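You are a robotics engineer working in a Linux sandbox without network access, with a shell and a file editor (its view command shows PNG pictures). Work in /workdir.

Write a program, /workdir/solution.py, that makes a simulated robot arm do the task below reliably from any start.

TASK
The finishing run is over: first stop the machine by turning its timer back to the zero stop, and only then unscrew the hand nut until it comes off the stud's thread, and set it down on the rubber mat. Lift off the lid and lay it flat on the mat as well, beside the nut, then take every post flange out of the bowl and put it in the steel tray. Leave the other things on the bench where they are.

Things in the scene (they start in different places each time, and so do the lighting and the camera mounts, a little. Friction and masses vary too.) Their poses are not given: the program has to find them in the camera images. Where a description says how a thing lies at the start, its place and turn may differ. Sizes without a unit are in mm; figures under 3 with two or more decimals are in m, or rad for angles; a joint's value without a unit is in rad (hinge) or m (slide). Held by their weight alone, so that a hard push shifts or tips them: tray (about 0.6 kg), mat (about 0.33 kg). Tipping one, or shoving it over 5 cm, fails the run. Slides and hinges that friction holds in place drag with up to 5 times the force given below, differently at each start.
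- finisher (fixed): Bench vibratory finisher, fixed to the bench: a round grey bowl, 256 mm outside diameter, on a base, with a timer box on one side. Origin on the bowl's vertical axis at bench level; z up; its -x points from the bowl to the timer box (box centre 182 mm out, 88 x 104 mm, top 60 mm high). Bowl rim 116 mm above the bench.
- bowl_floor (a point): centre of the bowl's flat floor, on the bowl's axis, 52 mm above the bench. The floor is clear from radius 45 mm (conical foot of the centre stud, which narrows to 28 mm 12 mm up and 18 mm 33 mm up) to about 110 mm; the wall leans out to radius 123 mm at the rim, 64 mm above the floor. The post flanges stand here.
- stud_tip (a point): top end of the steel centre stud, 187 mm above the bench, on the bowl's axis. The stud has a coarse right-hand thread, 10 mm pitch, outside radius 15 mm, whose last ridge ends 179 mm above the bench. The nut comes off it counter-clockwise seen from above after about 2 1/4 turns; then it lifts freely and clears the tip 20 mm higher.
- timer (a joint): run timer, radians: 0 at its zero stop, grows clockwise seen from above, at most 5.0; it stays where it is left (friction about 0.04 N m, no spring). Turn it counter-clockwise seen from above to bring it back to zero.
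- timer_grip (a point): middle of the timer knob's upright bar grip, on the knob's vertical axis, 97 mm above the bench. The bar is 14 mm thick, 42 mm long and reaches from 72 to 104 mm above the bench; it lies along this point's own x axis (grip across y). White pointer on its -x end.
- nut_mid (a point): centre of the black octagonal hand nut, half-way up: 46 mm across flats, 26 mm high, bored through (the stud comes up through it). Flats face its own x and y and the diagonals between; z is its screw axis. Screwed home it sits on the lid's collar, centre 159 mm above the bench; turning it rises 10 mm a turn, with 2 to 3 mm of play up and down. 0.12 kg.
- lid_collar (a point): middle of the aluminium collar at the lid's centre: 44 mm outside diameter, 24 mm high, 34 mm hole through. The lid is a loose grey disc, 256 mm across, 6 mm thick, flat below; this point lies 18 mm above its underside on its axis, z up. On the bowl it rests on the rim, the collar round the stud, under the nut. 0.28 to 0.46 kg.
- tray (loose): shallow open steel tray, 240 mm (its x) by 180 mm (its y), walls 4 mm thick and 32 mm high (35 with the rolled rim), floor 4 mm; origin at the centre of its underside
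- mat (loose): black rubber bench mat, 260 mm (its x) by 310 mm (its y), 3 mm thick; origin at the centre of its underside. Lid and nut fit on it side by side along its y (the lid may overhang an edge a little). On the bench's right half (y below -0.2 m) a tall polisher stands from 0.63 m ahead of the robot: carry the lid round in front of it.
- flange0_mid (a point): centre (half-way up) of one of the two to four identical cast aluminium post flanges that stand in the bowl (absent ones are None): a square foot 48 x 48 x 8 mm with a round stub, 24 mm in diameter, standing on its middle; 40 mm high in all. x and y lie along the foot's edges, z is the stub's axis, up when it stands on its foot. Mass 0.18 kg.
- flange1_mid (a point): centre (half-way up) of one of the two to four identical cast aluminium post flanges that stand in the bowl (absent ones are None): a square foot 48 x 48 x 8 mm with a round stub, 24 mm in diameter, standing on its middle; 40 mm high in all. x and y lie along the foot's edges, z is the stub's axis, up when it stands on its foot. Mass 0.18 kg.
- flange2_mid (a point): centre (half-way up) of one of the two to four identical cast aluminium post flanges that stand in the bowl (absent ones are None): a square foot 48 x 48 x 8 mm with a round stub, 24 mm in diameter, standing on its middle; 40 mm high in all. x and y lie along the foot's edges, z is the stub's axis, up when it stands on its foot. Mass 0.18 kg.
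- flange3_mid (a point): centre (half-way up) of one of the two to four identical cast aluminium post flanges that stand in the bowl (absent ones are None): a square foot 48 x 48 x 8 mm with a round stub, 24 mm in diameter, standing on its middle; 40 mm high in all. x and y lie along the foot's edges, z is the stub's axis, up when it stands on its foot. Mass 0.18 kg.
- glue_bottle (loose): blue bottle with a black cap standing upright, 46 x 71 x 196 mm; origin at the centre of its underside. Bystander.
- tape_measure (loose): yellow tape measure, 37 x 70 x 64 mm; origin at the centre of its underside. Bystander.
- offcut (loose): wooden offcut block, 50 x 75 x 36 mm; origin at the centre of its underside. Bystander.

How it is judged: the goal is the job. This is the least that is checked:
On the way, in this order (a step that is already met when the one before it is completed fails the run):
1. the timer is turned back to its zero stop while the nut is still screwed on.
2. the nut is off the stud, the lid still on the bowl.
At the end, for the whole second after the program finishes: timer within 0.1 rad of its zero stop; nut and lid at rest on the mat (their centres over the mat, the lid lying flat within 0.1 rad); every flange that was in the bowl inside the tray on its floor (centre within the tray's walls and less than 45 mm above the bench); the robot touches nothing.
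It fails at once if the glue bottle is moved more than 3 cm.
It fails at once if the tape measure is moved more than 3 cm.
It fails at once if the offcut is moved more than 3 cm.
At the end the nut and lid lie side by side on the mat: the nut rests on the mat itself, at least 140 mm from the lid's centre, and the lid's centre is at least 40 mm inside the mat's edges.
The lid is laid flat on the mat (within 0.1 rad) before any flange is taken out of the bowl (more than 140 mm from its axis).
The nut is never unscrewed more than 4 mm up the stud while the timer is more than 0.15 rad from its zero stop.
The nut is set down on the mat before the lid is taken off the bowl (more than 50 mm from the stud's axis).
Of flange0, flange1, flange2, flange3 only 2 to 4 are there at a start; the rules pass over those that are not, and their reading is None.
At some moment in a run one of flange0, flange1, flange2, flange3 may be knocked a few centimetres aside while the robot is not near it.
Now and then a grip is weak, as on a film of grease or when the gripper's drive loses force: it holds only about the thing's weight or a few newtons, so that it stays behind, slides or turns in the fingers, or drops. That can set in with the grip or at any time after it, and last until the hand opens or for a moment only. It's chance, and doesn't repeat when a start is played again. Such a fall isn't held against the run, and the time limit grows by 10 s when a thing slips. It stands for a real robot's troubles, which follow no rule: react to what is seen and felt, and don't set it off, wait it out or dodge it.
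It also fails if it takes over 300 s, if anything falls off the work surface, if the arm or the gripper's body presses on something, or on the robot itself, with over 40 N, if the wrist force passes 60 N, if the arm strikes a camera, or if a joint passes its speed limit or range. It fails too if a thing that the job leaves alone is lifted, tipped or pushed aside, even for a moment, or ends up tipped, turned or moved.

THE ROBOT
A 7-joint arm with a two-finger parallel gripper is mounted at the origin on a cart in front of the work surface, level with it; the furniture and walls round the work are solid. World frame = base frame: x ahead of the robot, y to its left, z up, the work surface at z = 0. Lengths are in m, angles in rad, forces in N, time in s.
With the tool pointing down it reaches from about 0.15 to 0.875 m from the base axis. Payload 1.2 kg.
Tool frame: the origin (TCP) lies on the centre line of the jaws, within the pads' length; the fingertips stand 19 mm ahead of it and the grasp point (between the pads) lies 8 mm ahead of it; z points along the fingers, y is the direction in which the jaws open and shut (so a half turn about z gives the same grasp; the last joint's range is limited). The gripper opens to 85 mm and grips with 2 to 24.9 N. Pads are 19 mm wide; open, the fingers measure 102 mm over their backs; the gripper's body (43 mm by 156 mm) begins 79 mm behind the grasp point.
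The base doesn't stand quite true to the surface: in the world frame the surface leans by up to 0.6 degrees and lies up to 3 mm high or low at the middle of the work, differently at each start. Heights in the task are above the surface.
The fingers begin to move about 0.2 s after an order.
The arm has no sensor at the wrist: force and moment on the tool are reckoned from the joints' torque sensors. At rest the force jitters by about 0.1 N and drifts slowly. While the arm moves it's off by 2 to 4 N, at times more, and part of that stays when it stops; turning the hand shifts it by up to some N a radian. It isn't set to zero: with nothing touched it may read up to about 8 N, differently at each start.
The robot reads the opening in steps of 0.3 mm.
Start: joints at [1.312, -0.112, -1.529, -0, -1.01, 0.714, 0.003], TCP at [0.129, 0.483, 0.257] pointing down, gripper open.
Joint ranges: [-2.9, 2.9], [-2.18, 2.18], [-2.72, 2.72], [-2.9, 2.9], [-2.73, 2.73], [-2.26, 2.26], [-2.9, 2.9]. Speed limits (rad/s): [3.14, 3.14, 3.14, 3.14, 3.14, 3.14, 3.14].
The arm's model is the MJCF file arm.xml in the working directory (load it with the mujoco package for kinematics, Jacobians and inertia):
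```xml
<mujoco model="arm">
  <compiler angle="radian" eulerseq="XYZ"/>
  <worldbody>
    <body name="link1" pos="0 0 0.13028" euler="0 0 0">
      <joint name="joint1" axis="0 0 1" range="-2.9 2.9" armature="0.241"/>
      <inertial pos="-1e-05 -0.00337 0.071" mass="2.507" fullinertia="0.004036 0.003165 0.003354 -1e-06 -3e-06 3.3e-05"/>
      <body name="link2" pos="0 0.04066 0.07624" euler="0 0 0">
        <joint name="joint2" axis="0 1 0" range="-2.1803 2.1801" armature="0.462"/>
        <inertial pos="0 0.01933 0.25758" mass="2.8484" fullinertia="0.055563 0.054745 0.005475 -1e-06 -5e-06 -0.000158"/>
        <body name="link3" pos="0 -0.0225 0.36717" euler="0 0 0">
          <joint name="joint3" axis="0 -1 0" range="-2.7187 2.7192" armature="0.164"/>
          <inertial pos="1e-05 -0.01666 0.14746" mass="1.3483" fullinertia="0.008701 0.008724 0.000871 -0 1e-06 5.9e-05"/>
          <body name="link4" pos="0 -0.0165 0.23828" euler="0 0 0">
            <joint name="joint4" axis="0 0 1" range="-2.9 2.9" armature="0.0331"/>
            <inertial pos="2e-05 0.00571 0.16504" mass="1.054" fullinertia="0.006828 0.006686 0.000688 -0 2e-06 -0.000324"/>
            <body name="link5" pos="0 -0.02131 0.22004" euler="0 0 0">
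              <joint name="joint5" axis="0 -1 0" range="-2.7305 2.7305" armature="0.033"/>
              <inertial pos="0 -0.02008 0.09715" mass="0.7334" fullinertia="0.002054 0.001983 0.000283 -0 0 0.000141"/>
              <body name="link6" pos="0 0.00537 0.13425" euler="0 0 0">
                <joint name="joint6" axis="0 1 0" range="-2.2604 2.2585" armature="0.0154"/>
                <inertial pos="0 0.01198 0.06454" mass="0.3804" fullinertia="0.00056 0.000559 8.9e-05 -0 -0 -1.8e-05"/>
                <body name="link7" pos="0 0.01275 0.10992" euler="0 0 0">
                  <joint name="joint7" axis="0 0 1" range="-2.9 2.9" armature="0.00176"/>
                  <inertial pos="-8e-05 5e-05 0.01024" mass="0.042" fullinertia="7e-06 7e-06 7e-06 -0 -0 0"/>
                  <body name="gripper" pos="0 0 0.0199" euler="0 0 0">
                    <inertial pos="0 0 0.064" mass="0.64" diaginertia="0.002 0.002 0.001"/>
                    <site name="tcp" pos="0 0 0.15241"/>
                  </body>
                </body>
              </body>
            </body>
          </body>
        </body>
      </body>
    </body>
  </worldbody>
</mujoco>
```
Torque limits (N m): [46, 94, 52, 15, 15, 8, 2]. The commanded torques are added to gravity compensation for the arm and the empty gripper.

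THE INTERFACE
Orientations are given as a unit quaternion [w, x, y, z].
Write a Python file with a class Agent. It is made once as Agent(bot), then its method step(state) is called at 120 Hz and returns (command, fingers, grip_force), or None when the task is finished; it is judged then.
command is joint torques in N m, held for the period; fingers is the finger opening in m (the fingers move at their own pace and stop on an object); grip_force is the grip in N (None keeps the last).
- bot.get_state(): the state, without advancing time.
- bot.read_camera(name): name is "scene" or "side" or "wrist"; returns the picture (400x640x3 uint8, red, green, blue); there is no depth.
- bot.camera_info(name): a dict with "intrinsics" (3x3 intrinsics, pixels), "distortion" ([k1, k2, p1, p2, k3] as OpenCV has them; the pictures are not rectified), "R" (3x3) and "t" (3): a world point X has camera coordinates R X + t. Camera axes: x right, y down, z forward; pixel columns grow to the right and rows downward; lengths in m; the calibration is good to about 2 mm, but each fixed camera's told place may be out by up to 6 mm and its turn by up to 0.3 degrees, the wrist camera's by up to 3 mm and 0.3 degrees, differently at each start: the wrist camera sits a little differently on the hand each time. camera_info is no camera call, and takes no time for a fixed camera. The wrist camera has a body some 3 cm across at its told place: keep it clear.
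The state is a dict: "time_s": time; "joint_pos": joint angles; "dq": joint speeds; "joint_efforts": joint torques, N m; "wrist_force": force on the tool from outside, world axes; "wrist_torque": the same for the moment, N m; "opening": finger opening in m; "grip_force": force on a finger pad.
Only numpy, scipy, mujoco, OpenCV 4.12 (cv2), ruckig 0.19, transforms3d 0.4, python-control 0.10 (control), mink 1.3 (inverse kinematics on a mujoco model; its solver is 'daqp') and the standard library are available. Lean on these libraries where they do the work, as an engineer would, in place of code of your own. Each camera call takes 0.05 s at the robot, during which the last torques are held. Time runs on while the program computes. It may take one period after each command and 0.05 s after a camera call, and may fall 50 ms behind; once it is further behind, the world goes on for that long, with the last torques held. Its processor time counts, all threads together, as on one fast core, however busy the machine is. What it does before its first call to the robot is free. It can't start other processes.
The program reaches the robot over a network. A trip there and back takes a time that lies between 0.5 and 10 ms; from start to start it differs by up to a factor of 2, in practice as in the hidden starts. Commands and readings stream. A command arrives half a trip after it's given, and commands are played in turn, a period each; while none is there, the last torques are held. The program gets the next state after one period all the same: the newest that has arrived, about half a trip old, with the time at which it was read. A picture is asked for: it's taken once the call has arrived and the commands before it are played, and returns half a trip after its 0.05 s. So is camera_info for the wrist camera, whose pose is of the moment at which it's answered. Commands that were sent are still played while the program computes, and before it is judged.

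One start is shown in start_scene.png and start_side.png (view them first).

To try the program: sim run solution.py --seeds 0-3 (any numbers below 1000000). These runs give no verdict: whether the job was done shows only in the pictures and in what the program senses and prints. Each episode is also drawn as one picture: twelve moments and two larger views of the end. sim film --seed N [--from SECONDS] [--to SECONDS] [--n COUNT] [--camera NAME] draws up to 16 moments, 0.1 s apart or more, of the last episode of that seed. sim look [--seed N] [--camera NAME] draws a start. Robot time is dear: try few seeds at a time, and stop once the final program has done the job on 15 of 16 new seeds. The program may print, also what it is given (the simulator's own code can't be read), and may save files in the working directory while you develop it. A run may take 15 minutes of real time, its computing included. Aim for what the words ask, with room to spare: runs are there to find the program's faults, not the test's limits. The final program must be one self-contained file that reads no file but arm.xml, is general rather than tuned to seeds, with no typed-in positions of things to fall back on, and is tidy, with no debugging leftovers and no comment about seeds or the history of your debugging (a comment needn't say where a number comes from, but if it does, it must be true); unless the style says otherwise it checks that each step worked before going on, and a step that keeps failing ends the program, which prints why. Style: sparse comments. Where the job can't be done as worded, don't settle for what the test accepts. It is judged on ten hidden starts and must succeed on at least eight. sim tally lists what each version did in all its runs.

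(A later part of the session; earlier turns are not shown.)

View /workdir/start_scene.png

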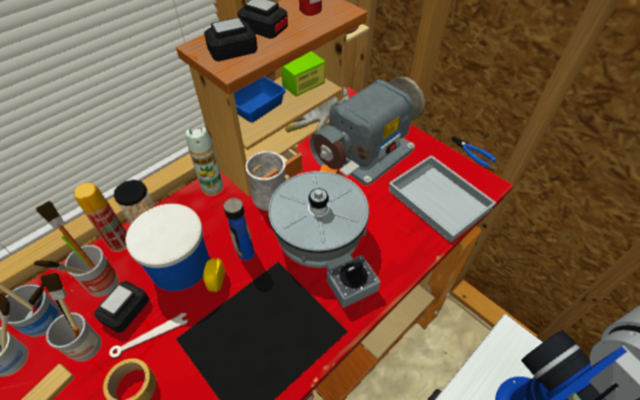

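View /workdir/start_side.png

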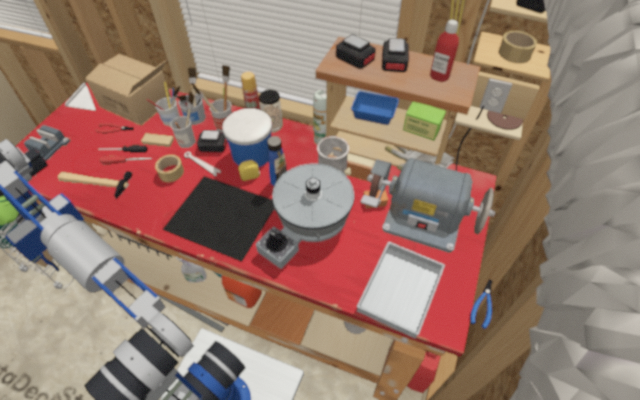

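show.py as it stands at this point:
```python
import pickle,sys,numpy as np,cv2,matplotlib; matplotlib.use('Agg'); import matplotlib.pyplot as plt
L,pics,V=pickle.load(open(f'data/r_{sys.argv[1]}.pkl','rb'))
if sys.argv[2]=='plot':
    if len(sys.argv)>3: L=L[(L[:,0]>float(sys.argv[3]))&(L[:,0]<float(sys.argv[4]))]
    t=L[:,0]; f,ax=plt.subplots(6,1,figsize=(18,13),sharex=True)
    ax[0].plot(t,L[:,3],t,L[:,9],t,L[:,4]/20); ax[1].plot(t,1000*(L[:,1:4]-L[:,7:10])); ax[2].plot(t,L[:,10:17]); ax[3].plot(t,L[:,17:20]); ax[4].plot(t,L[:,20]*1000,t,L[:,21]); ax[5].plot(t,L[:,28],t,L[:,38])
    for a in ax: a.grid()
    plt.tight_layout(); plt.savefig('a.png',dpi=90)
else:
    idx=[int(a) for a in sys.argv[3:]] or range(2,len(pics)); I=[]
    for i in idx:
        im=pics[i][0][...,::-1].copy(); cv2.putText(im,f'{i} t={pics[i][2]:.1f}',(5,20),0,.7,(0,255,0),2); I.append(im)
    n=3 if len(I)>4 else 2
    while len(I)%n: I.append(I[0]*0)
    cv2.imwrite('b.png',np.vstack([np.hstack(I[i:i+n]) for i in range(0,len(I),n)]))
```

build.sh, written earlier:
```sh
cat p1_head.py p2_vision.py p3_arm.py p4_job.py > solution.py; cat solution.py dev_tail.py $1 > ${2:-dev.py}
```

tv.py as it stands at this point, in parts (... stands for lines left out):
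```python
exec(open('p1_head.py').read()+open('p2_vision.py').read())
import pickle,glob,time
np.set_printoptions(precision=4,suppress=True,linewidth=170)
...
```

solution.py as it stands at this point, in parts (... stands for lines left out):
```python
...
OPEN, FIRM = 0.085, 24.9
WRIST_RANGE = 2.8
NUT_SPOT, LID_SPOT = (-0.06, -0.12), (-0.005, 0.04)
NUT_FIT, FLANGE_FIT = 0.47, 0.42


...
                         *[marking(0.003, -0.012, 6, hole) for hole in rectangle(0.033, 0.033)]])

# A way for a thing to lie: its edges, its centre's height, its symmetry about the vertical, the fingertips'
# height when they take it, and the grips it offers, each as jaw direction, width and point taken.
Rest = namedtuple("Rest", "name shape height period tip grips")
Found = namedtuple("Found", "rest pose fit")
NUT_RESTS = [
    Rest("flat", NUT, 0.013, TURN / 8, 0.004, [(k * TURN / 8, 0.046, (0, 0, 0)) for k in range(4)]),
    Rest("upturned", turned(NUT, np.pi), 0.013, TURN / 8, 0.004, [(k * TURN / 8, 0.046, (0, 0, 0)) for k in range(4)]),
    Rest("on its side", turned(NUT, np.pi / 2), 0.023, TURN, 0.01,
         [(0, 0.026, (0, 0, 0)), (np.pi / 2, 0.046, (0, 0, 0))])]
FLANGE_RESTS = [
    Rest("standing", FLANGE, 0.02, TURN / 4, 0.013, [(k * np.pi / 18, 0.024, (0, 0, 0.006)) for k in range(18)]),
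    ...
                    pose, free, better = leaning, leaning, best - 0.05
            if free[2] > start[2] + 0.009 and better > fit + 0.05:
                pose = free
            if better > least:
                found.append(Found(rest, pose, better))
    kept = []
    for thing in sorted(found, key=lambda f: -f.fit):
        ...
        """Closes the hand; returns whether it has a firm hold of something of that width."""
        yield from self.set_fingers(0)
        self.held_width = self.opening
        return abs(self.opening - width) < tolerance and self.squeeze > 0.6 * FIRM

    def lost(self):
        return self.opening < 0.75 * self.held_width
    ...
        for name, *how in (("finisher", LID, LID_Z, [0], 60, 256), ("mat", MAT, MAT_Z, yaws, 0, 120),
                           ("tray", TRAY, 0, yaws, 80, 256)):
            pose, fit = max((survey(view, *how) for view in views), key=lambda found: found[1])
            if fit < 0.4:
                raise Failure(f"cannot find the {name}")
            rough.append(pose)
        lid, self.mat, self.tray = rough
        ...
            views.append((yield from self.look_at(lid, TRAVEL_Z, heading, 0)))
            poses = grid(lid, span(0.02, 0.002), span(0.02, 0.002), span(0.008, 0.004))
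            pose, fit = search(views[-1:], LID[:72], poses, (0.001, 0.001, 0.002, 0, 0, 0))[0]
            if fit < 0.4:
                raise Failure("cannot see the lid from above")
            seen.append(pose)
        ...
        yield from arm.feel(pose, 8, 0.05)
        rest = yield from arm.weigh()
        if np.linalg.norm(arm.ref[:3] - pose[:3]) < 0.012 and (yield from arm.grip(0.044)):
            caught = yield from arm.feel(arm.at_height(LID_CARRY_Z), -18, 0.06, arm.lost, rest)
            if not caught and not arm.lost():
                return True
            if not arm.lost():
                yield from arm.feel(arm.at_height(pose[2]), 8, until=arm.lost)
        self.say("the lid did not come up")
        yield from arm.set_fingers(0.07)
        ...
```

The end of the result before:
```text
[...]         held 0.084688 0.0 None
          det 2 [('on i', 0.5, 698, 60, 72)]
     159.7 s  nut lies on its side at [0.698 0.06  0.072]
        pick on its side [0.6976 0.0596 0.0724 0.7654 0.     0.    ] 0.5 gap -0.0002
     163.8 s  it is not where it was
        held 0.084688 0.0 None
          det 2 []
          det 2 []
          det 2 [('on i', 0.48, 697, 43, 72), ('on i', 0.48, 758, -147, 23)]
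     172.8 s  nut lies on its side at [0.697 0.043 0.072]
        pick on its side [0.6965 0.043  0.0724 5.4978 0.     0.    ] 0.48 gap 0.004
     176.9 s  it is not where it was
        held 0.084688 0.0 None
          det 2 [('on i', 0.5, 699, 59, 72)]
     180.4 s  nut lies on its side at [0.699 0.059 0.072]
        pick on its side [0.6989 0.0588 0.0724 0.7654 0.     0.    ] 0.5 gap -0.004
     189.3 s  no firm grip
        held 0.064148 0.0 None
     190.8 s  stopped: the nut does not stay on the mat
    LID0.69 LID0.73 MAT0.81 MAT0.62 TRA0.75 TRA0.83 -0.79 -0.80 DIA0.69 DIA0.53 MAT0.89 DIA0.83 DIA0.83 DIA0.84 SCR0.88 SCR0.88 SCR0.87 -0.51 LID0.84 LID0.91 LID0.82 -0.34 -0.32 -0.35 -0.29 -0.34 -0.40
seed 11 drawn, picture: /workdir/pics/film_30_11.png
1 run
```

```bash
cd /workdir; cp data/r_0d2f.pkl data/r_keep2.pkl; python show.py 0d2f pics 11 13 14 15 18 20 22 23 24; python show.py 50c1 plot 117 122
```

View /workdir/b.png

View /workdir/a.png

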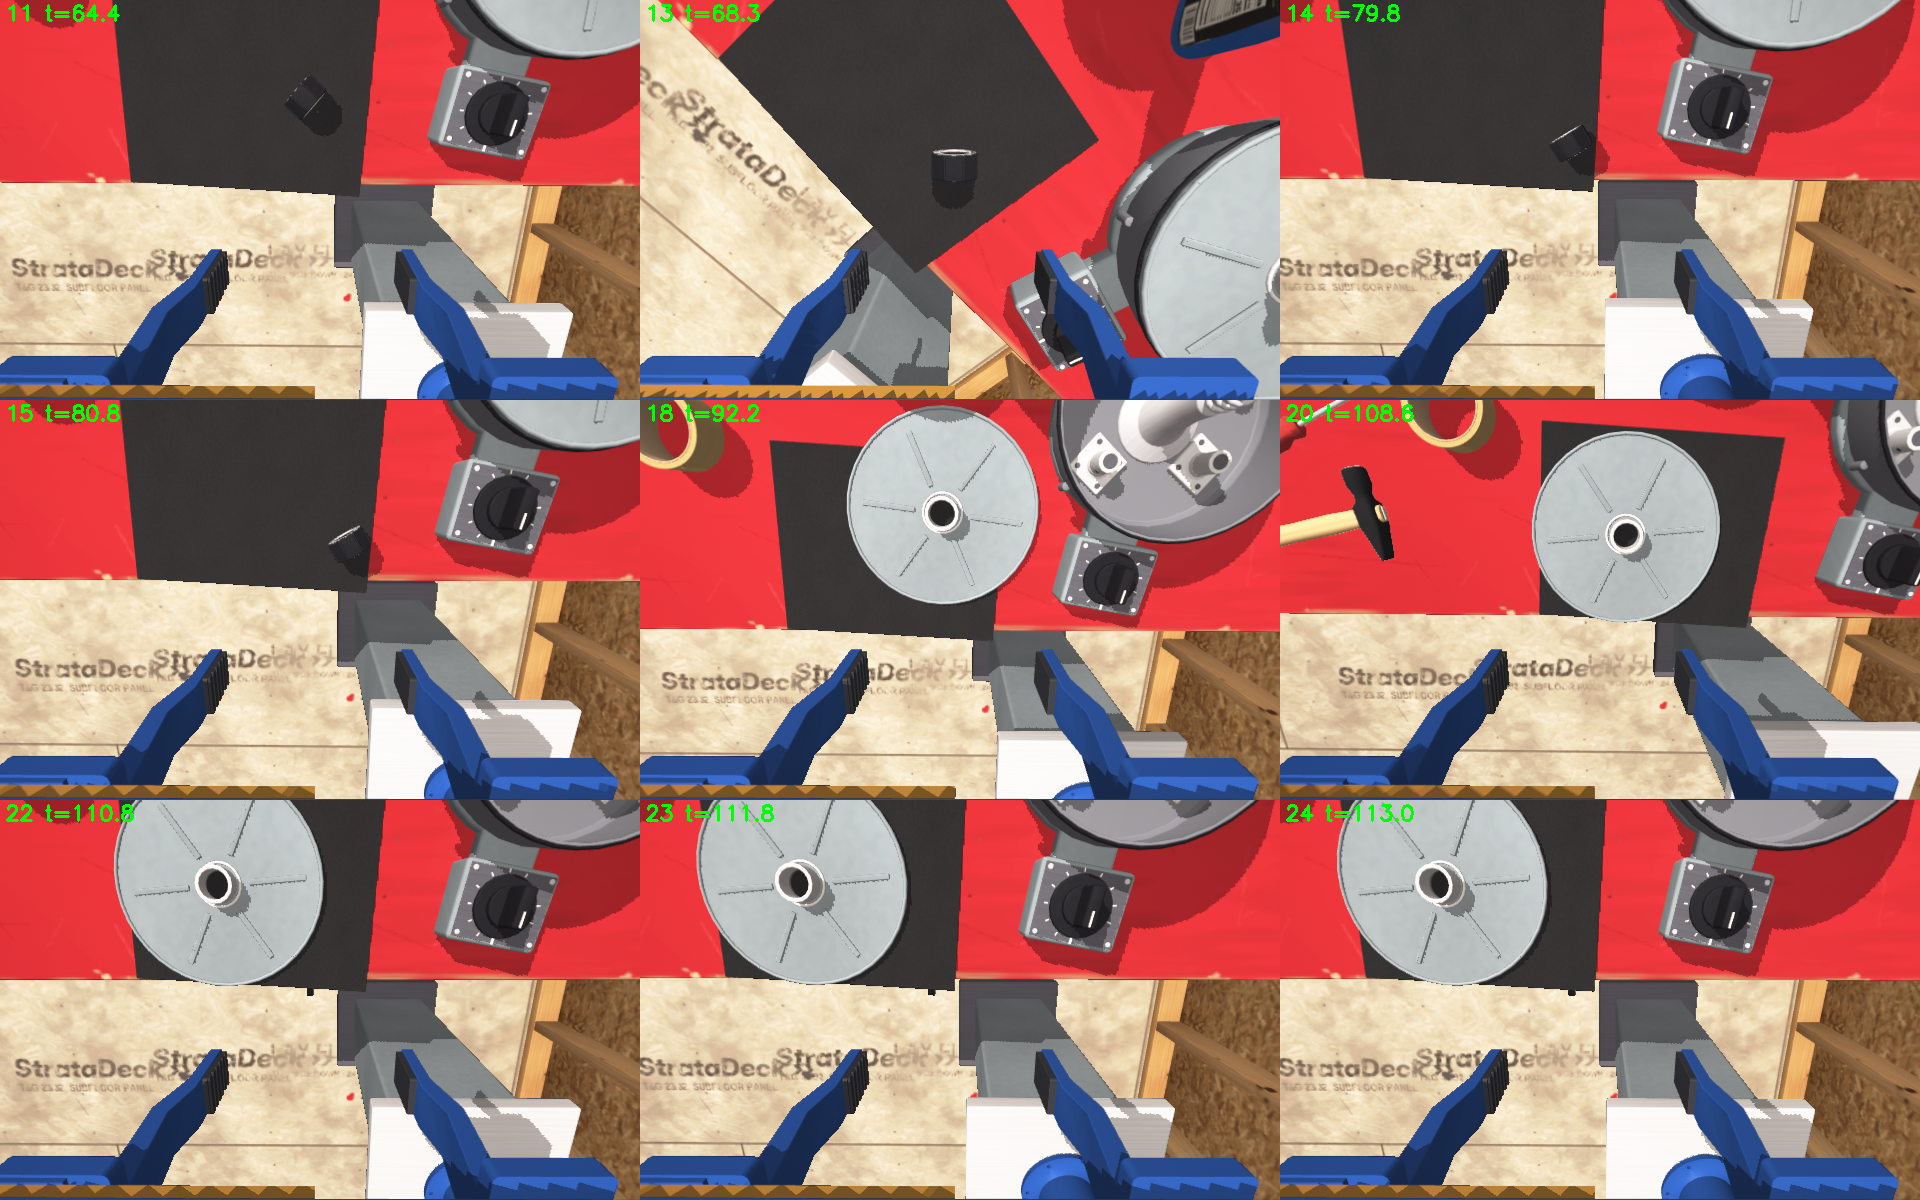

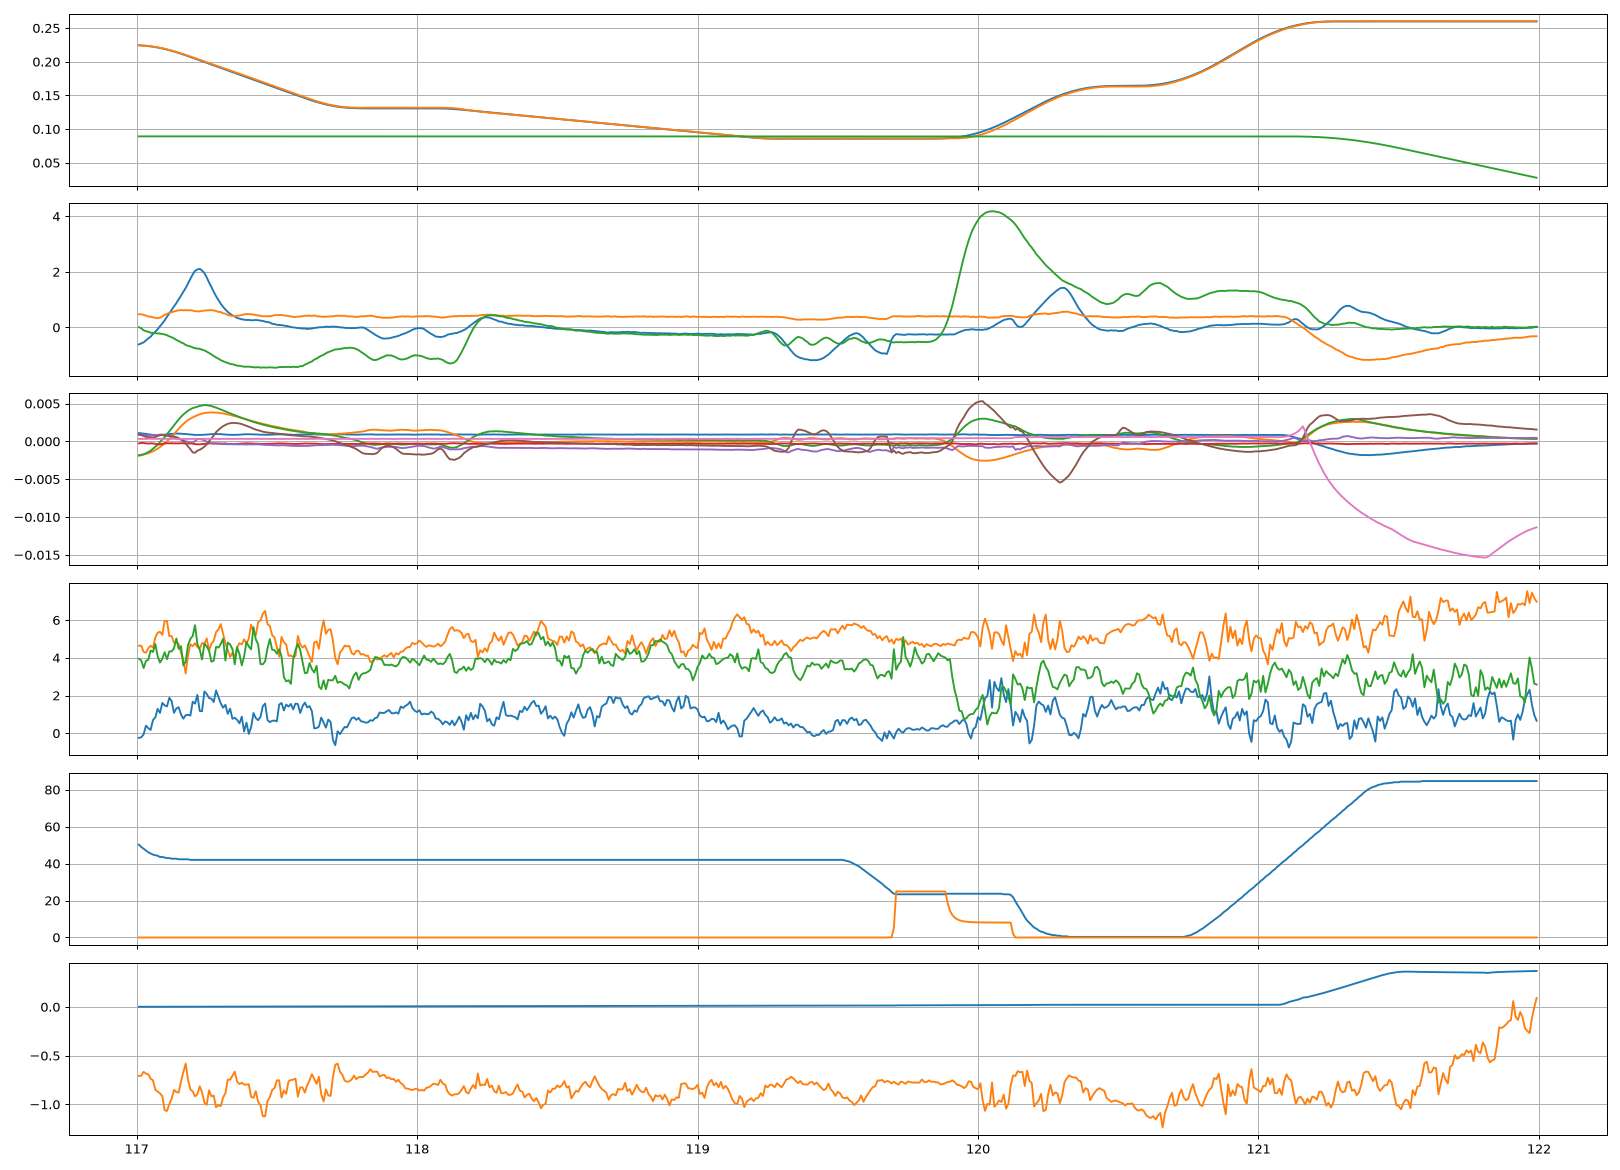

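```bash
cd /workdir; python - <<'E'
s=open('p2_vision.py').read()
s=s.replace('''height when they take it, and the grips it offers, each as jaw direction, width and point taken.
Rest = namedtuple("Rest", "name shape height period tip grips")''','''height when they take it, its grips (jaw direction, width, point taken) and how bright its middle may look.
Rest = namedtuple("Rest", "name shape height period tip grips brightest", defaults=[255])''')
s=s.replace("[(0, 0.026, (0, 0, 0)), (np.pi / 2, 0.046, (0, 0, 0))])]","[(0, 0.026, (0, 0, 0)), (np.pi / 2, 0.046, (0, 0, 0))], 90)]")
s=s.replace("""            if better > least:
""","""            middle = pose[:3] + circle(0.008, 0, 12)[:, None, 0]
            if better > least and np.median(views[0].colours(middle).max(2)) <= rest.brightest:
""")
open('p2_vision.py','w').write(s)
s=open('p3_arm.py').read()
s=s.replace(" < tolerance and self.squeeze > 0.6 * FIRM\n",""" < tolerance and not self.weak()

    def weak(self):
        return self.squeeze < 0.6 * FIRM
""")
open('p3_arm.py','w').write(s)
s=open('p4_job.py').read()
s=s.replace("""-18, 0.06, arm.lost, rest)
            if not caught and not arm.lost():
                return True
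            if not arm.lost():
                yield from arm.feel(arm.at_height(pose[2]), 8, until=arm.lost)""","""-18, 0.06, arm.weak, rest)
            if not caught and not arm.weak() and not arm.lost():
                return True
            yield from arm.feel(arm.at_height(pose[2]), 6, 0.06, arm.lost, rest)""")
s=s.replace("""        if fit < 0.4:
            raise Failure("cannot find the timer")""","""        if fit < 0.3:
            raise Failure("cannot find the timer")""")
open('p4_job.py','w').write(s)
s=open('p1_head.py').read().replace("0.47, 0.42","0.45, 0.42"); open('p1_head.py','w').write(s)
E
sh build.sh; sed -n '310,1010p' solution.py
```

```text
    return bearing(along * outward) if abs(outward) > 0.006 else None


# ---------------------------------------------------------------- arm

DOWN = np.diag([-1.0, 1.0, -1.0])
DRY = np.array([0.8, 3.3, 2.7, 0.27, 0.33, 0.18, 0.033])
VISCOUS = np.array([1.4, 1.7, 1.3, 0.9, 0.9, 0.7, 0.22])
# Joint 1's backlash lies between the motor, whose speed is read, and the link, whose angle is read:
# most of its damping therefore comes from the link's speed.
STIFFNESS = np.array([250, 400, 400, 400, 400, 400, 400])
MOTOR_DAMPING = np.array([10, 32, 32, 32, 32, 32, 32])
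LINK_DAMPING = np.array([20, 0, 0, 0, 0, 0, 0])
WRIST_STIFFNESS = np.array([0, 0, 0, 15, 15, 12, 4.5])
TORQUE_LIMIT = np.array([25, 40, 30, 8, 8, 5, 1.3])


class Arm:
    """Impedance control of the hand's pose. Its turn, the heading, points from the TCP to the camera.

    Motions are generators that yield once per control period.
    """

    def __init__(self):
        self.model = mujoco.MjModel.from_xml_path("arm.xml")
        self.data = mujoco.MjData(self.model)
        self.config = mink.Configuration(self.model)
        self.frame = mink.FrameTask("tcp", "site", 1.0, 1.0)
        self.posture = mink.PostureTask(self.model, np.array([0, 0, 0, 0.01, 0.1, 0, 0]))
        self.inertia = np.zeros((7, 7))
        self.planner, self.plan, self.next = Ruckig(6, DT), InputParameter(6), OutputParameter(6)
        self.fingers, self.held_width = OPEN, 0.0
        self.force = np.zeros(3)
        self.resting = False

    def start(self, state):
        self.time, self.q, self.link_dq = state["time_s"], np.array(state["joint_pos"]), np.zeros(7)
        self.sense(state)
        self.config.update(self.q)
        self.posture.set_target(self.q * [1, 1, 1, 0, 1, 1, 1])
        self.ref = pose_of(self.pos, self.pos[2], self.q[0] - self.q[6])
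        self.plan.current_position = self.ref
        for _ in range(5):
            self.q_ref = self.solve()
        self.dq_ref, self.integral = np.zeros(7), np.zeros(7)

    def sense(self, state):
        if state["time_s"] > self.time:
            self.link_dq = (state["joint_pos"] - self.q) / (state["time_s"] - self.time)
        self.time, self.opening, self.squeeze = state["time_s"], state["opening"], state["grip_force"]
        self.q, self.dq = np.array(state["joint_pos"]), np.array(state["dq"])
        self.force = self.force + 0.2 * (state["wrist_force"] - self.force)
        self.data.qpos[:] = self.q
        mujoco.mj_forward(self.model, self.data)
        mujoco.mj_fullM(self.model, self.data, self.inertia)
        self.pos = self.data.site_xpos[0].copy()

    def solve(self):
        rotation = mink.SO3.from_matrix(attitude(self.ref) @ DOWN)
        self.frame.set_target(mink.SE3.from_rotation_and_translation(rotation, self.ref[:3]))
        velocity = mink.solve_ik(self.config, [self.frame, self.posture], DT, "daqp", limits=[])
        self.config.integrate_inplace(velocity, DT)
        return self.config.q.copy()

    def torque(self):
        q_ref = self.solve()
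        dq_ref = (q_ref - self.q_ref) / DT
        ddq_ref = (dq_ref - self.dq_ref) / DT
        self.q_ref, self.dq_ref = q_ref, dq_ref
        if self.resting:
            return np.zeros(7)
        error = q_ref - dq_ref * DT - self.q
        spring = self.inertia @ (STIFFNESS * error) + WRIST_STIFFNESS * error
        self.integral = np.clip(self.integral + 3 * DT * spring, -0.5 * DRY, 0.5 * DRY)
        friction = 0.8 * DRY * np.tanh((dq_ref + 4 * error) / 0.02) + VISCOUS * dq_ref
        damping = MOTOR_DAMPING * (dq_ref - self.dq) + LINK_DAMPING * (dq_ref - self.link_dq)
        damped = self.inertia @ (ddq_ref + damping)
        return np.clip(spring + damped + friction + self.integral, -TORQUE_LIMIT, TORQUE_LIMIT)

    def wrist_lag(self):
        return abs(self.q_ref[6] - self.dq_ref[6] * DT - self.q[6])

    def wait(self, seconds):
        for _ in range(round(seconds / DT)):
            yield

    def advance(self):
        try:
            result = self.planner.update(self.plan, self.next)
        except RuckigError:
            # Rounding errors can make it impossible to synchronise the axes.
            self.plan.synchronization = Synchronization.No
            result = self.planner.update(self.plan, self.next)
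        self.next.pass_to_input(self.plan)
        self.ref = np.array(self.next.new_position)
        return result == Result.Working

    def move(self, goal, speed=0.35, turn=1.8, until=None, blend=0.0):
        """Goes to the goal, or to within blend of it; returns True if `until` stopped it."""
        if distance(self.ref, goal) > 0.05:
            turn = min(turn, 1.4)
        self.plan.target_position = goal
        self.plan.synchronization = Synchronization.Phase
        self.plan.max_velocity = [speed] * 3 + [turn, 0.6, 0.6]
        self.plan.max_acceleration = [0.9] * 3 + [5, 2, 2]
        self.plan.max_jerk = [8] * 3 + [40, 15, 15]
        while self.advance():
            yield
            if until and until():
                yield from self.halt()
                return True
            if np.linalg.norm(self.ref[:3] - goal[:3]) < blend:
                return False
        yield
        return False

    def halt(self):
        self.plan.control_interface = ControlInterface.Velocity
        while self.advance():
            yield
        self.plan.control_interface = ControlInterface.Position
        yield

    def at_height(self, z):
        return np.r_[self.ref[:2], z, self.ref[3:]]

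    def blocked(self):
        lag = self.ref[:3] - self.pos - 2 * DT * np.array(self.plan.current_velocity[:3])
        return np.linalg.norm(lag) > 0.014

    def relax(self):
        """Takes the load off a contact."""
        yield from self.move(np.r_[self.pos + [0, 0, 0.0005], self.ref[3:]])

    def travel(self, goal, height=TRAVEL_Z, **options):
        """Up, across at a safe height, and down; returns True if `until` stopped it."""
        if distance(self.ref, goal) > 0.02:
            if self.ref[2] < height - 0.02:
                if (yield from self.move(self.at_height(height), blend=0.015, **options)):
                    return True
            if goal[2] < height:
                if (yield from self.move(pose_of(goal, height, goal[3]), blend=0.004, **options)):
                    return True
        return (yield from self.move(goal, **options))

    def weigh(self):
        """The vertical force at rest."""
        forces = []
        for _ in self.wait(0.2):
            forces.append(self.force[2])
            yield
        return np.mean(forces[12:])

    def feel(self, goal, limit, speed=0.03, until=lambda: False, rest=None):
        """Moves slowly to the goal; returns True if a lasting vertical force (limit > 0: upward) stops it."""
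        if rest is None:
            rest = yield from self.weigh()

        def load():
            return (self.force[2] - rest) / limit

        while (yield from self.move(goal, speed, until=lambda: load() > 1 or self.blocked() or until())):
            yield from self.wait(0.08)
            if until():
                break
            if load() > 0.7 or self.blocked():
                yield from self.relax()
                return True
        return False

    def set_fingers(self, width):
        self.fingers = width
        yield from self.wait(0.3)
        for _ in range(25):
            before = self.opening
            yield from self.wait(0.1)
            if abs(self.opening - before) < 0.0005:
                break

    def grip(self, width, tolerance=0.006):
        """Closes the hand; returns whether it has a firm hold of something of that width."""
        yield from self.set_fingers(0)
        self.held_width = self.opening
        return abs(self.opening - width) < tolerance and not self.weak()

    def weak(self):
        return self.squeeze < 0.6 * FIRM

    def lost(self):
        return self.opening < 0.75 * self.held_width

    def release(self):
        yield from self.set_fingers(min(self.held_width + 0.02, OPEN))

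    def heading(self, angle, period, xy, prefer=0.0):
        """The heading equal to angle, modulo period, that is nearest a preferred turn of the wrist."""
        options = wrap(angle - bearing(xy), period) + period * np.arange(-4, 5)
        options = options[np.abs(options) <= WRIST_RANGE]
        return bearing(xy) + options[np.abs(options - prefer).argmin()]


# ---------------------------------------------------------------- job

def inside(pose, half_sides, points):
    """How far inside a rectangle's outline points lie."""
    local = (points[..., :2] - pose[:2]) @ attitude(pose)[:2, :2]
    return (half_sides - np.abs(local)).min(-1)


def sweep(xy):
    """Sites from which to search the bench within reach, starting at xy."""
    sites = [np.array(site) for site in itertools.product((0.46, 0.66), np.arange(-0.44, 0.7, 0.22))]
    return [xy[:2]] + sorted((s for s in sites if np.hypot(*s) < 0.82), key=lambda s: distance(s, xy))


def hand_points(opening):
    """Points on the fingers, the body and the camera, in a frame at the TCP with x along the heading and z up."""
    fingers = itertools.product((-0.01, 0.01), (opening / 2, opening / 2 + 0.009), (-TIP, 0, 0.025, 0.05))
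    body = itertools.product((-0.022, 0.022), np.linspace(0, 0.078, 7), (0.071,))
    camera = itertools.product((0.058, 0.078, 0.098), (0, 0.022), (0.11,))
    half = np.array([*fingers, *body, *camera])
    return np.concatenate([half, half * [1, -1, 1]])


class Agent:
    def __init__(self, bot):
        self.bot, self.arm = bot, Arm()
        self.mount_error = np.zeros(3)
        self.lid_on = True
        self.arm.start(bot.get_state())
        self.job = self.run()

    def step(self, state):
        self.arm.sense(state)
        try:
            next(self.job)
        except StopIteration:
            return None
        return self.arm.torque(), self.arm.fingers, FIRM

    def say(self, text):
        print(f"{self.arm.time:6.1f} s  {text}")

    def run(self):
        try:
            yield from self.find_things()
            yield from self.stop_timer()
            yield from self.remove_nut()
            yield from self.remove_lid()
            yield from self.unload()
            yield from self.stop_timer()
            self.say("done")
        except Failure as failure:
            self.say(f"stopped: {failure}")
        yield from self.arm.move(self.arm.at_height(TRAVEL_Z))
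        yield from self.arm.wait(0.3)
        self.arm.resting = True
        yield from self.arm.wait(0.1)

    # ---- looking

    def look(self, camera="wrist"):
        """Takes a picture at rest. Joint friction holds the arm still while the picture is worked on."""
        yield from self.arm.wait(0.25)
        self.arm.resting = True
        yield from self.arm.wait(0.05)
        shift = attitude(self.arm.ref) @ self.mount_error * (camera == "wrist")
        view = View(self.bot.read_camera(camera), self.bot.camera_info(camera), shift)
        self.arm.resting = False
        return view

    def look_at(self, xy, z, heading=0.0, offset=0.035, height=TRAVEL_Z):
        """A wrist picture from TCP height z, the TCP set back from xy along the heading by offset."""
        yield from self.arm.travel(pose_of(xy[:2] - offset * unit(heading), z, heading), height)
        return (yield from self.look())

    def look_twice(self, xy, z=0.29):
        self.arm.fingers = OPEN
        step = np.array([0, np.copysign(0.035, self.arm.ref[1] - xy[1])])
        return [(yield from self.look_at(xy[:2] + step, z)), (yield from self.look_at(xy[:2] - step, z))]

    def find_things(self):
        yaws = span(np.pi / 2, np.pi / 36)
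        views = [(yield from self.look("side")), (yield from self.look("scene"))]
        rough = []
        for name, *how in (("finisher", LID, LID_Z, [0], 60, 256), ("mat", MAT, MAT_Z, yaws, 0, 120),
                           ("tray", TRAY, 0, yaws, 80, 256)):
            pose, fit = max((survey(view, *how) for view in views), key=lambda found: found[1])
            if fit < 0.4:
                raise Failure(f"cannot find the {name}")
            rough.append(pose)
        lid, self.mat, self.tray = rough

        # Opposite headings show the lid displaced equally both ways by the camera's mounting error.
        seen, views = [], []
        for heading in bearing(lid) + np.array([np.pi, -np.pi]) / 2:
            views.append((yield from self.look_at(lid, TRAVEL_Z, heading, 0)))
            poses = grid(lid, span(0.02, 0.002), span(0.02, 0.002), span(0.008, 0.004))
            pose, fit = search(views[-1:], LID[:72], poses, (0.001, 0.001, 0.002, 0, 0, 0))[0]
            if fit < 0.4:
                raise Failure("cannot see the lid from above")
            seen.append(pose)
        middle = np.mean(seen, 0)
        self.axis, self.level = middle[:2], middle[2] - LID_Z
        self.mount_error[:2] = spin(self.axis - seen[1][:2], -heading)

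        ring = np.array([pose_of(self.axis + TIMER_OUT * unit(a), DIAL_Z + self.level) for a in span(np.pi, 0.01)])
        self.dial, fit = max((search([v], DIAL, ring, (0.002, 0.002, 0, 0, 0, 0))[0] for v in views),
                             key=lambda found: found[1])
        if fit < 0.3:
            raise Failure("cannot find the timer")
        yield from self.touch_stud()
        self.mat = self.refit([(yield from self.look_at(self.mat, 0.3))], MAT, self.mat, "mat", 0.002)

    def touch_stud(self):
        """Ties the heights that the camera gives to those that the fingertips feel."""
        arm, expected = self.arm, STUD_Z + self.level + TIP
        arm.fingers = 0
        yield from arm.move(pose_of(self.axis, expected + 0.014, 0))
        if not (yield from arm.feel(arm.at_height(expected - 0.015), 4, 0.015)):
            raise Failure("the stud is not where it was seen")
        self.mount_error[2] = arm.pos[2] - expected
        self.level += self.mount_error[2]
        self.dial[2] = DIAL_Z + self.level
        self.tray[2] = self.level
        yield from arm.move(arm.at_height(TRAVEL_Z), blend=0.02)
        arm.fingers = OPEN

    def refit(self, views, shape, pose, name, z_step=0):
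        poses = grid(pose, span(0.02, 0.004), span(0.02, 0.004), yaw=span(0.06, 0.03))
        pose, fit = search(views, shape, poses, (0.002, 0.002, z_step, 0.01, 0, 0), keep=2)[0]
        if fit < 0.35:
            raise Failure(f"cannot see the {name} from above")
        return pose

    def places(self, xy, reach, step=0.005):
        """Poses on whatever surface lies round xy."""
        poses = grid(pose_of(xy, self.level + MAT_Z), span(reach, step), span(reach, step))
        poses = poses[np.hypot(*(poses[:, :2] - xy[:2]).T) <= reach]
        radius = np.hypot(*(poses[:, :2] - self.axis).T)
        poses[inside(self.mat, (0.13, 0.155), poses) > -0.05, 2] = self.mat[2]
        poses[self.in_tray(poses) > 0, 2] = self.tray[2] + TRAY_Z
        poses[np.hypot(*(poses - self.dial)[:, :2].T) < 0.055, 2] = self.dial[2]
< truncated lines 344-424 >
...if arm.ref[2] < pose[2] + 0.012:
            if (yield from arm.grip(width, 0.009)):
                return arm.ref[2] - seen[2] + thing.rest.height
            yield from arm.set_fingers(width + 0.018)
        self.say("no firm grip")
        yield from arm.move(arm.at_height(TRAVEL_Z), 0.15)
        return None

    def carry(self, *stops, speed=0.22):
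        """Takes what is held through the stops; returns whether it is still in the hand."""
        arm = self.arm
        for stop in stops:
            blend = 0.0 if stop is stops[-1] else 0.015
            if (yield from arm.move(stop, speed, 1.5, lambda: arm.lost() or arm.blocked(), blend)):
                break
        if arm.lost():
            self.say("it slipped out of the hand")
            return False
        if distance(arm.ref, stops[-1]) > 0.005 or abs(arm.ref[2] - stops[-1][2]) > 0.005:
            self.say("it caught on something")
            yield from arm.relax()
            yield from arm.feel(arm.at_height(0.02), 8, until=arm.lost)
            yield from arm.release()
            return False
        return True

    def low_route(self, goal, above):
        """Stops that take a small thing over the finisher to the goal, no higher than it needs to go."""
        here = self.arm.ref
        line = np.linspace(here[:2], goal[:2], 60)
        radius = np.hypot(*(line - self.axis).T)
        low, high = (self.level + top + above + 0.025 for top in (LID_Z, STUD_Z))
        if radius.min() > 0.062:
            return [self.arm.at_height(low), pose_of(goal, low, goal[3])]
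        beyond = min(np.flatnonzero(radius <= 0.062)[-1] + 1, 59)
        stops = [self.arm.at_height(high), pose_of(line[beyond], high, here[3]),
                 pose_of(line[min(beyond + 4, 59)], low, here[3]), pose_of(goal, low, goal[3])]
        return stops[1:] if here[2] > high - 0.015 else stops

    def set_down(self, pose, weight):
        """Lowers what is held until it rests, which should be at this pose of the hand, and lets go."""
        arm = self.arm
        if (yield from self.carry(pose_of(pose, arm.ref[2], pose[3]), pose + [0, 0, 0.035, 0, 0, 0])):
            yield from arm.feel(arm.at_height(pose[2] - 0.012), weight + 4, until=arm.lost)
            yield from arm.release()
            yield from arm.move(arm.at_height(arm.ref[2] + 0.05), 0.15, blend=0.01)

    # ---- timer

    def read_timer(self):
        """The pointer's direction and the timer's value."""
        self.arm.fingers = OPEN
        for turn in (0, 0.8, -0.8):
            heading = bearing(self.axis - self.dial[:2]) + turn
            height = 0.19 if distance(self.arm.ref, self.dial) < 0.09 else TRAVEL_Z
            view = yield from self.look_at(self.dial, 0.19, heading, 0.078, height)
            poses = grid(self.dial, span(0.01, 0.001), span(0.01, 0.001))
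            dial, fit = search([view], DIAL, poses, (0.001, 0.001, 0, 0, 0, 0), keep=1)[0]
            pointer = pointer_angle(view, np.append(dial[:2], KNOB_TOP + self.level))
            if fit > 0.4 and pointer is not None:
                self.dial = dial
                zero = bearing(dial[:2] - self.axis)
                return pointer, (zero - pointer + 0.6) % TURN - 0.6
        raise Failure("cannot read the timer")

    def stop_timer(self):
        arm, felt_stop = self.arm, False
        for _ in range(6):
            pointer, value = yield from self.read_timer()
            self.say(f"timer reads {value:.2f} rad")
            if value < (0.07 if felt_stop else 0.05):
                return
            start = arm.heading(pointer, np.pi, self.dial, prefer=-value / 2 - 0.2)
            arm.fingers = 0.04
            yield from arm.move(pose_of(self.dial, 0.14, start))
            if not (yield from arm.feel(arm.at_height(0.08 + TIP + self.level), 8, 0.05)):
                if (yield from arm.grip(0.014)):
                    limit = bearing(self.dial) + WRIST_RANGE
                    for angle, rate in ((value - 0.2, 1.5), (value + 0.25, 0.4)):
                        goal = pose_of(arm.ref, arm.ref[2], np.clip(start + angle, start, limit))
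                        felt_stop = yield from arm.move(goal, turn=rate, until=lambda: arm.wrist_lag() > 0.09)
                        if felt_stop:
                            break
                    yield from arm.move(pose_of(arm.ref, arm.ref[2], arm.q[0] - arm.q[6] + 0.02))
                yield from arm.set_fingers(max(0.04, arm.opening + 0.008))
            yield from arm.move(arm.at_height(0.19), blend=0.03)
        raise Failure("the timer does not go to zero")

    # ---- nut

    def on_mat(self, x, y):
        """A place on the mat: x away from the robot, y away from the finisher."""
        yaw = wrap(self.mat[3], np.pi)
        side = np.sign(unit(yaw + np.pi / 2) @ (self.mat[:2] - self.axis))
        return self.mat[:2] + spin((x, y * side), yaw)

    def unscrew(self):
        """Returns the TCP's height above the nut's underside once it is held clear, None if it is not on the stud."""
        arm, home = self.arm, NUT_HOME + self.level
        for _ in range(9):
            arm.fingers = OPEN
            view = yield from self.look_at(self.axis, 0.245, bearing(self.axis) - 2.5, 0, 0.245)
            poses = grid(pose_of(self.axis, home + 0.016), z=span(0.022, 0.001), yaw=span(0.39, 0.05))
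            nut, fit = search([view], SCREWED_NUT, poses, (0.0007, 0.0007, 0.001, 0.03, 0, 0))[0]
            if fit < 0.6:
                perched = grid(pose_of(self.axis, home + 0.024), span(0.009, 0.003), span(0.009, 0.003),
                               span(0.006, 0.003), span(0.3, 0.2), span(0.6, 0.2), span(0.6, 0.2))
                nut, fit = max((nut, fit), search([view], SCREWED_NUT, perched, (0.0015,) * 3 + (0.1,) * 3)[0],
                               key=lambda found: found[1])
            if fit < 0.4:
                return None
            self.say(f"nut is {1000 * (nut[2] - home):.0f} mm up the stud")
            start = arm.heading(nut[3], TURN / 8, self.axis, prefer=-WRIST_RANGE)
            risen = np.clip(nut[2] - home, -0.002, PITCH * THREAD_TURNS)
            yield from arm.feel(pose_of(self.axis, home + risen - 0.006 + TIP, start), 12, 0.08)
            rest = yield from arm.weigh()
            if (yield from arm.grip(0.047)):
                yield from arm.relax()
                if (yield from self.lift_nut(risen, rest)):
                    return 0.006 + TIP
                stroke = bearing(self.axis) + WRIST_RANGE - start
                rise = PITCH * stroke / TURN
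                yield from arm.move(pose_of(self.axis, arm.ref[2] + rise + 0.001, start + stroke),
                                    until=lambda: arm.lost() or arm.wrist_lag() > 0.15)
                if (yield from self.lift_nut(risen + rise, rest)):
                    return 0.006 + TIP
                yield from arm.move(pose_of(arm.ref, arm.ref[2], arm.q[0] - arm.q[6]))
            yield from arm.set_fingers(0.07)
            if arm.held_width < 0.036:
                return None
        raise Failure("the nut does not come off")

    def lift_nut(self, risen, rest):
        """Near the thread's end, tries a gentle pull; returns whether the nut came clear of the stud."""
        arm = self.arm
        if arm.lost() or risen < PITCH * (THREAD_TURNS - 0.55):
            return False
        caught = yield from arm.feel(arm.at_height(STUD_Z + self.level + 0.043), -9, 0.04, arm.lost, rest)
        return not caught and not arm.lost()

    def nut_in_place(self, nut):
        return distance(nut.pose, self.on_mat(*NUT_SPOT)) < 0.012 and nut.pose[2] < self.mat[2] + 0.035

    def remove_nut(self, where=None):
        """Gets the nut to its place on the mat, from the stud or from where it was let go."""
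        arm, spot = self.arm, self.on_mat(*NUT_SPOT)
        for _ in range(6):
            nut = above = None
            if where is not None:
                nut = yield from self.hunt(NUT_RESTS, [where], NUT_FIT)
            if nut is None and self.lid_on:
                above = yield from self.unscrew()
            if above is None:
                nut = nut or (yield from self.hunt(NUT_RESTS, sweep(arm.pos if where is None else where), NUT_FIT))
                if nut is None:
                    raise Failure("cannot find the nut")
                self.say(f"nut lies {nut.rest.name} at {nut.pose[:3].round(3)}")
                if self.nut_in_place(nut):
                    return
                above = yield from self.pick(nut)
            if above is not None:
                position = np.append(spot, self.mat[2] + above)
                pose = self.best_pose([(position, jaws, 0.066) for jaws in np.arange(0, np.pi, 0.3)])[1]
                if (yield from self.carry(*self.low_route(pose, above), speed=0.15)):
                    yield from self.set_down(pose, 1.2)
            where = arm.pos[:2]
        raise Failure("the nut does not stay on the mat")

    # ---- lid

    def find_lid(self, where):
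        """The pose of the centre of the lid's top, lying flat or leaning."""
        for shift in ((0, 0), (-0.05, 0.12), (-0.05, -0.12)):
            centre = np.clip(where + shift, (0.4, -0.5), (0.68, 0.5))
            views = yield from self.look_twice(centre, 0.33)
            flat = grid(pose_of(centre, self.level), span(0.12, 0.006), span(0.16, 0.006), (0.009, LID_Z))
            pose, fit = search(views, LID, flat, (0.003, 0.003, 0.004, 0, 0, 0), keep=2)[0]
            if fit < 0.62:
                leaning = grid(pose_of(centre, self.level), span(0.12, 0.015), span(0.18, 0.015),
                               np.arange(0.02, 0.2, 0.02), (0,), span(0.75, 0.15), span(0.75, 0.15))
                slope = np.hypot(leaning[:, 4], leaning[:, 5])
                leaning = leaning[(slope < 0.8) & (leaning[:, 2] > LID_R * np.sin(slope) - 0.01)]
                leaning = leaning[np.argsort(-score(views, LID[:72:3], leaning, 5))[:3000]]
                rough = search(views, LID, leaning, (0.008, 0.008, 0.01, 0, 0.08, 0.08), 4, 10)[0][0]
                tilted, better = max((refine(views, LID, start, (0.002, 0.002, 0.003, 0, 0.03, 0.03))
                                      for start in (pose, rough)), key=lambda found: found[1])
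                if better > fit + 0.08:
                    pose, fit = tilted, better
            if fit > 0.45:
                return pose
        raise Failure("cannot find the lid")

    def take_lid(self, lid):
        """Grips the collar and lifts the lid to travel height; returns whether that worked."""
        arm = self.arm
        normal = attitude(lid)[:, 2]
        on_stud = distance(lid, self.axis) < 0.008
        if np.hypot(*normal[:2]) < 0.08:
            normal = np.array([0, 0, 1.0])
            position = np.append(self.axis if on_stud else lid[:2], lid[2] + 0.004 + TIP)
            pose = self.best_pose([(position, jaws, 0.07) for jaws in np.arange(0, np.pi, 0.4)])[1]
        else:
            position = lid[:3] + normal * (0.004 + TIP)
            pose = pose_of(position, position[2], arm.heading(bearing(normal), np.pi, position), lid[4:])
        back = np.r_[normal, 0, 0, 0]
        arm.fingers = 0.07
        yield from arm.travel(pose + 0.05 * back)
        yield from arm.feel(pose, 8, 0.05)
        rest = yield from arm.weigh()
        if np.linalg.norm(arm.ref[:3] - pose[:3]) < 0.012 and (yield from arm.grip(0.044)):
            caught = yield from arm.feel(arm.at_height(LID_CARRY_Z), -18, 0.06, arm.weak, rest)
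            if not caught and not arm.weak() and not arm.lost():
                return True
            yield from arm.feel(arm.at_height(pose[2]), 6, 0.06, arm.lost, rest)
        self.say("the lid did not come up")
        yield from arm.set_fingers(0.07)
        yield from arm.move(arm.ref + 0.04 * back, 0.1)
        return False

    def remove_lid(self):
        arm, where, spot = self.arm, self.axis, self.on_mat(*LID_SPOT)
        for _ in range(6):
            lid = yield from self.find_lid(where)
            tilt = np.hypot(*lid[4:])
            self.say(f"lid lies at {lid[:3].round(3)}, tilted {tilt:.2f} rad")
            if distance(lid, spot) < 0.015 and tilt < 0.06 and lid[2] < self.mat[2] + LID_THICKNESS + 0.007:
                self.lid_on = False
                return (yield from self.remove_nut(self.on_mat(*NUT_SPOT)))
            if (yield from self.take_lid(lid)):
                heading = arm.ref[3] + bearing(spot) - bearing(arm.ref)
                front = (min(arm.ref[0], POLISHER_X - LID_R - 0.005 if spot[1] < 0 else spot[0] + 0.03),
                         arm.ref[1] + 0.4 * (spot[1] - arm.ref[1]))
                if (yield from self.carry(pose_of(front, LID_CARRY_Z, arm.ref[3]), pose_of(spot, LID_CARRY_Z, heading))):
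                    yield from self.set_down(arm.at_height(self.mat[2] + LID_THICKNESS + 0.004 + TIP), 4.5)
            where = arm.pos[:2]
        raise Failure("the lid does not stay on the mat")

    # ---- flanges

    def flanges_in_bowl(self):
        views = yield from self.look_twice(self.axis, TRAVEL_Z)
        return detect(views, FLANGE_RESTS, self.places(self.axis, 0.1, 0.004), FLANGE_FIT)

    def flanges_in_tray(self, views):
        self.tray = self.refit(views, TRAY, self.tray, "tray")
        for view in views:
            view.ignore_tray(self.tray)
        places = self.places(self.tray, 0.15)
        found = detect(views, FLANGE_RESTS, places[self.in_tray(places) > 0.01], FLANGE_FIT)
        return [flange for flange in found if self.in_tray(flange.pose) > 0]

    def delivered(self, flange):
        return self.in_tray(flange.pose) > 0.012 and flange.pose[2] < self.tray[2] + TRAY_Z + flange.rest.height + 0.008

    def deliver(self, flange, others):
        """Moves one flange to a free place in the tray."""
        arm = self.arm
        above = yield from self.pick(flange, others)
        if above is None:
            return
        heading = arm.heading(self.tray[3] + np.pi / 2, np.pi, self.tray, arm.ref[3] - bearing(self.tray))
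        route = self.low_route(pose_of(self.tray[:2] - 0.055 * unit(heading), 0, heading), above)
        route[-1][2] = 0.215
        if not (yield from self.carry(*route)):
            return
        there = self.flanges_in_tray([(yield from self.look())])
        spots = [self.tray[:2] + spin(local, self.tray[3])
                 for local in itertools.product(span(0.07, 0.0175), span(0.042, 0.021))]
        spot = max(spots, key=lambda s: min([0.08] + [distance(s, f.pose) for f in there])
                   + 0.1 * distance(s, self.tray) - 0.02 * s[0])
        position = np.append(spot, self.tray[2] + TRAY_Z + above)
        options = [(position, self.tray[3] + k * np.pi / 4, arm.opening + 0.02) for k in range(4)]
        yield from self.set_down(self.best_pose(options, there)[1], 1.8)

    def unload(self):
        arm, total, let_go = self.arm, 0, []
        for _ in range(12):
            in_bowl = yield from self.flanges_in_bowl()
```

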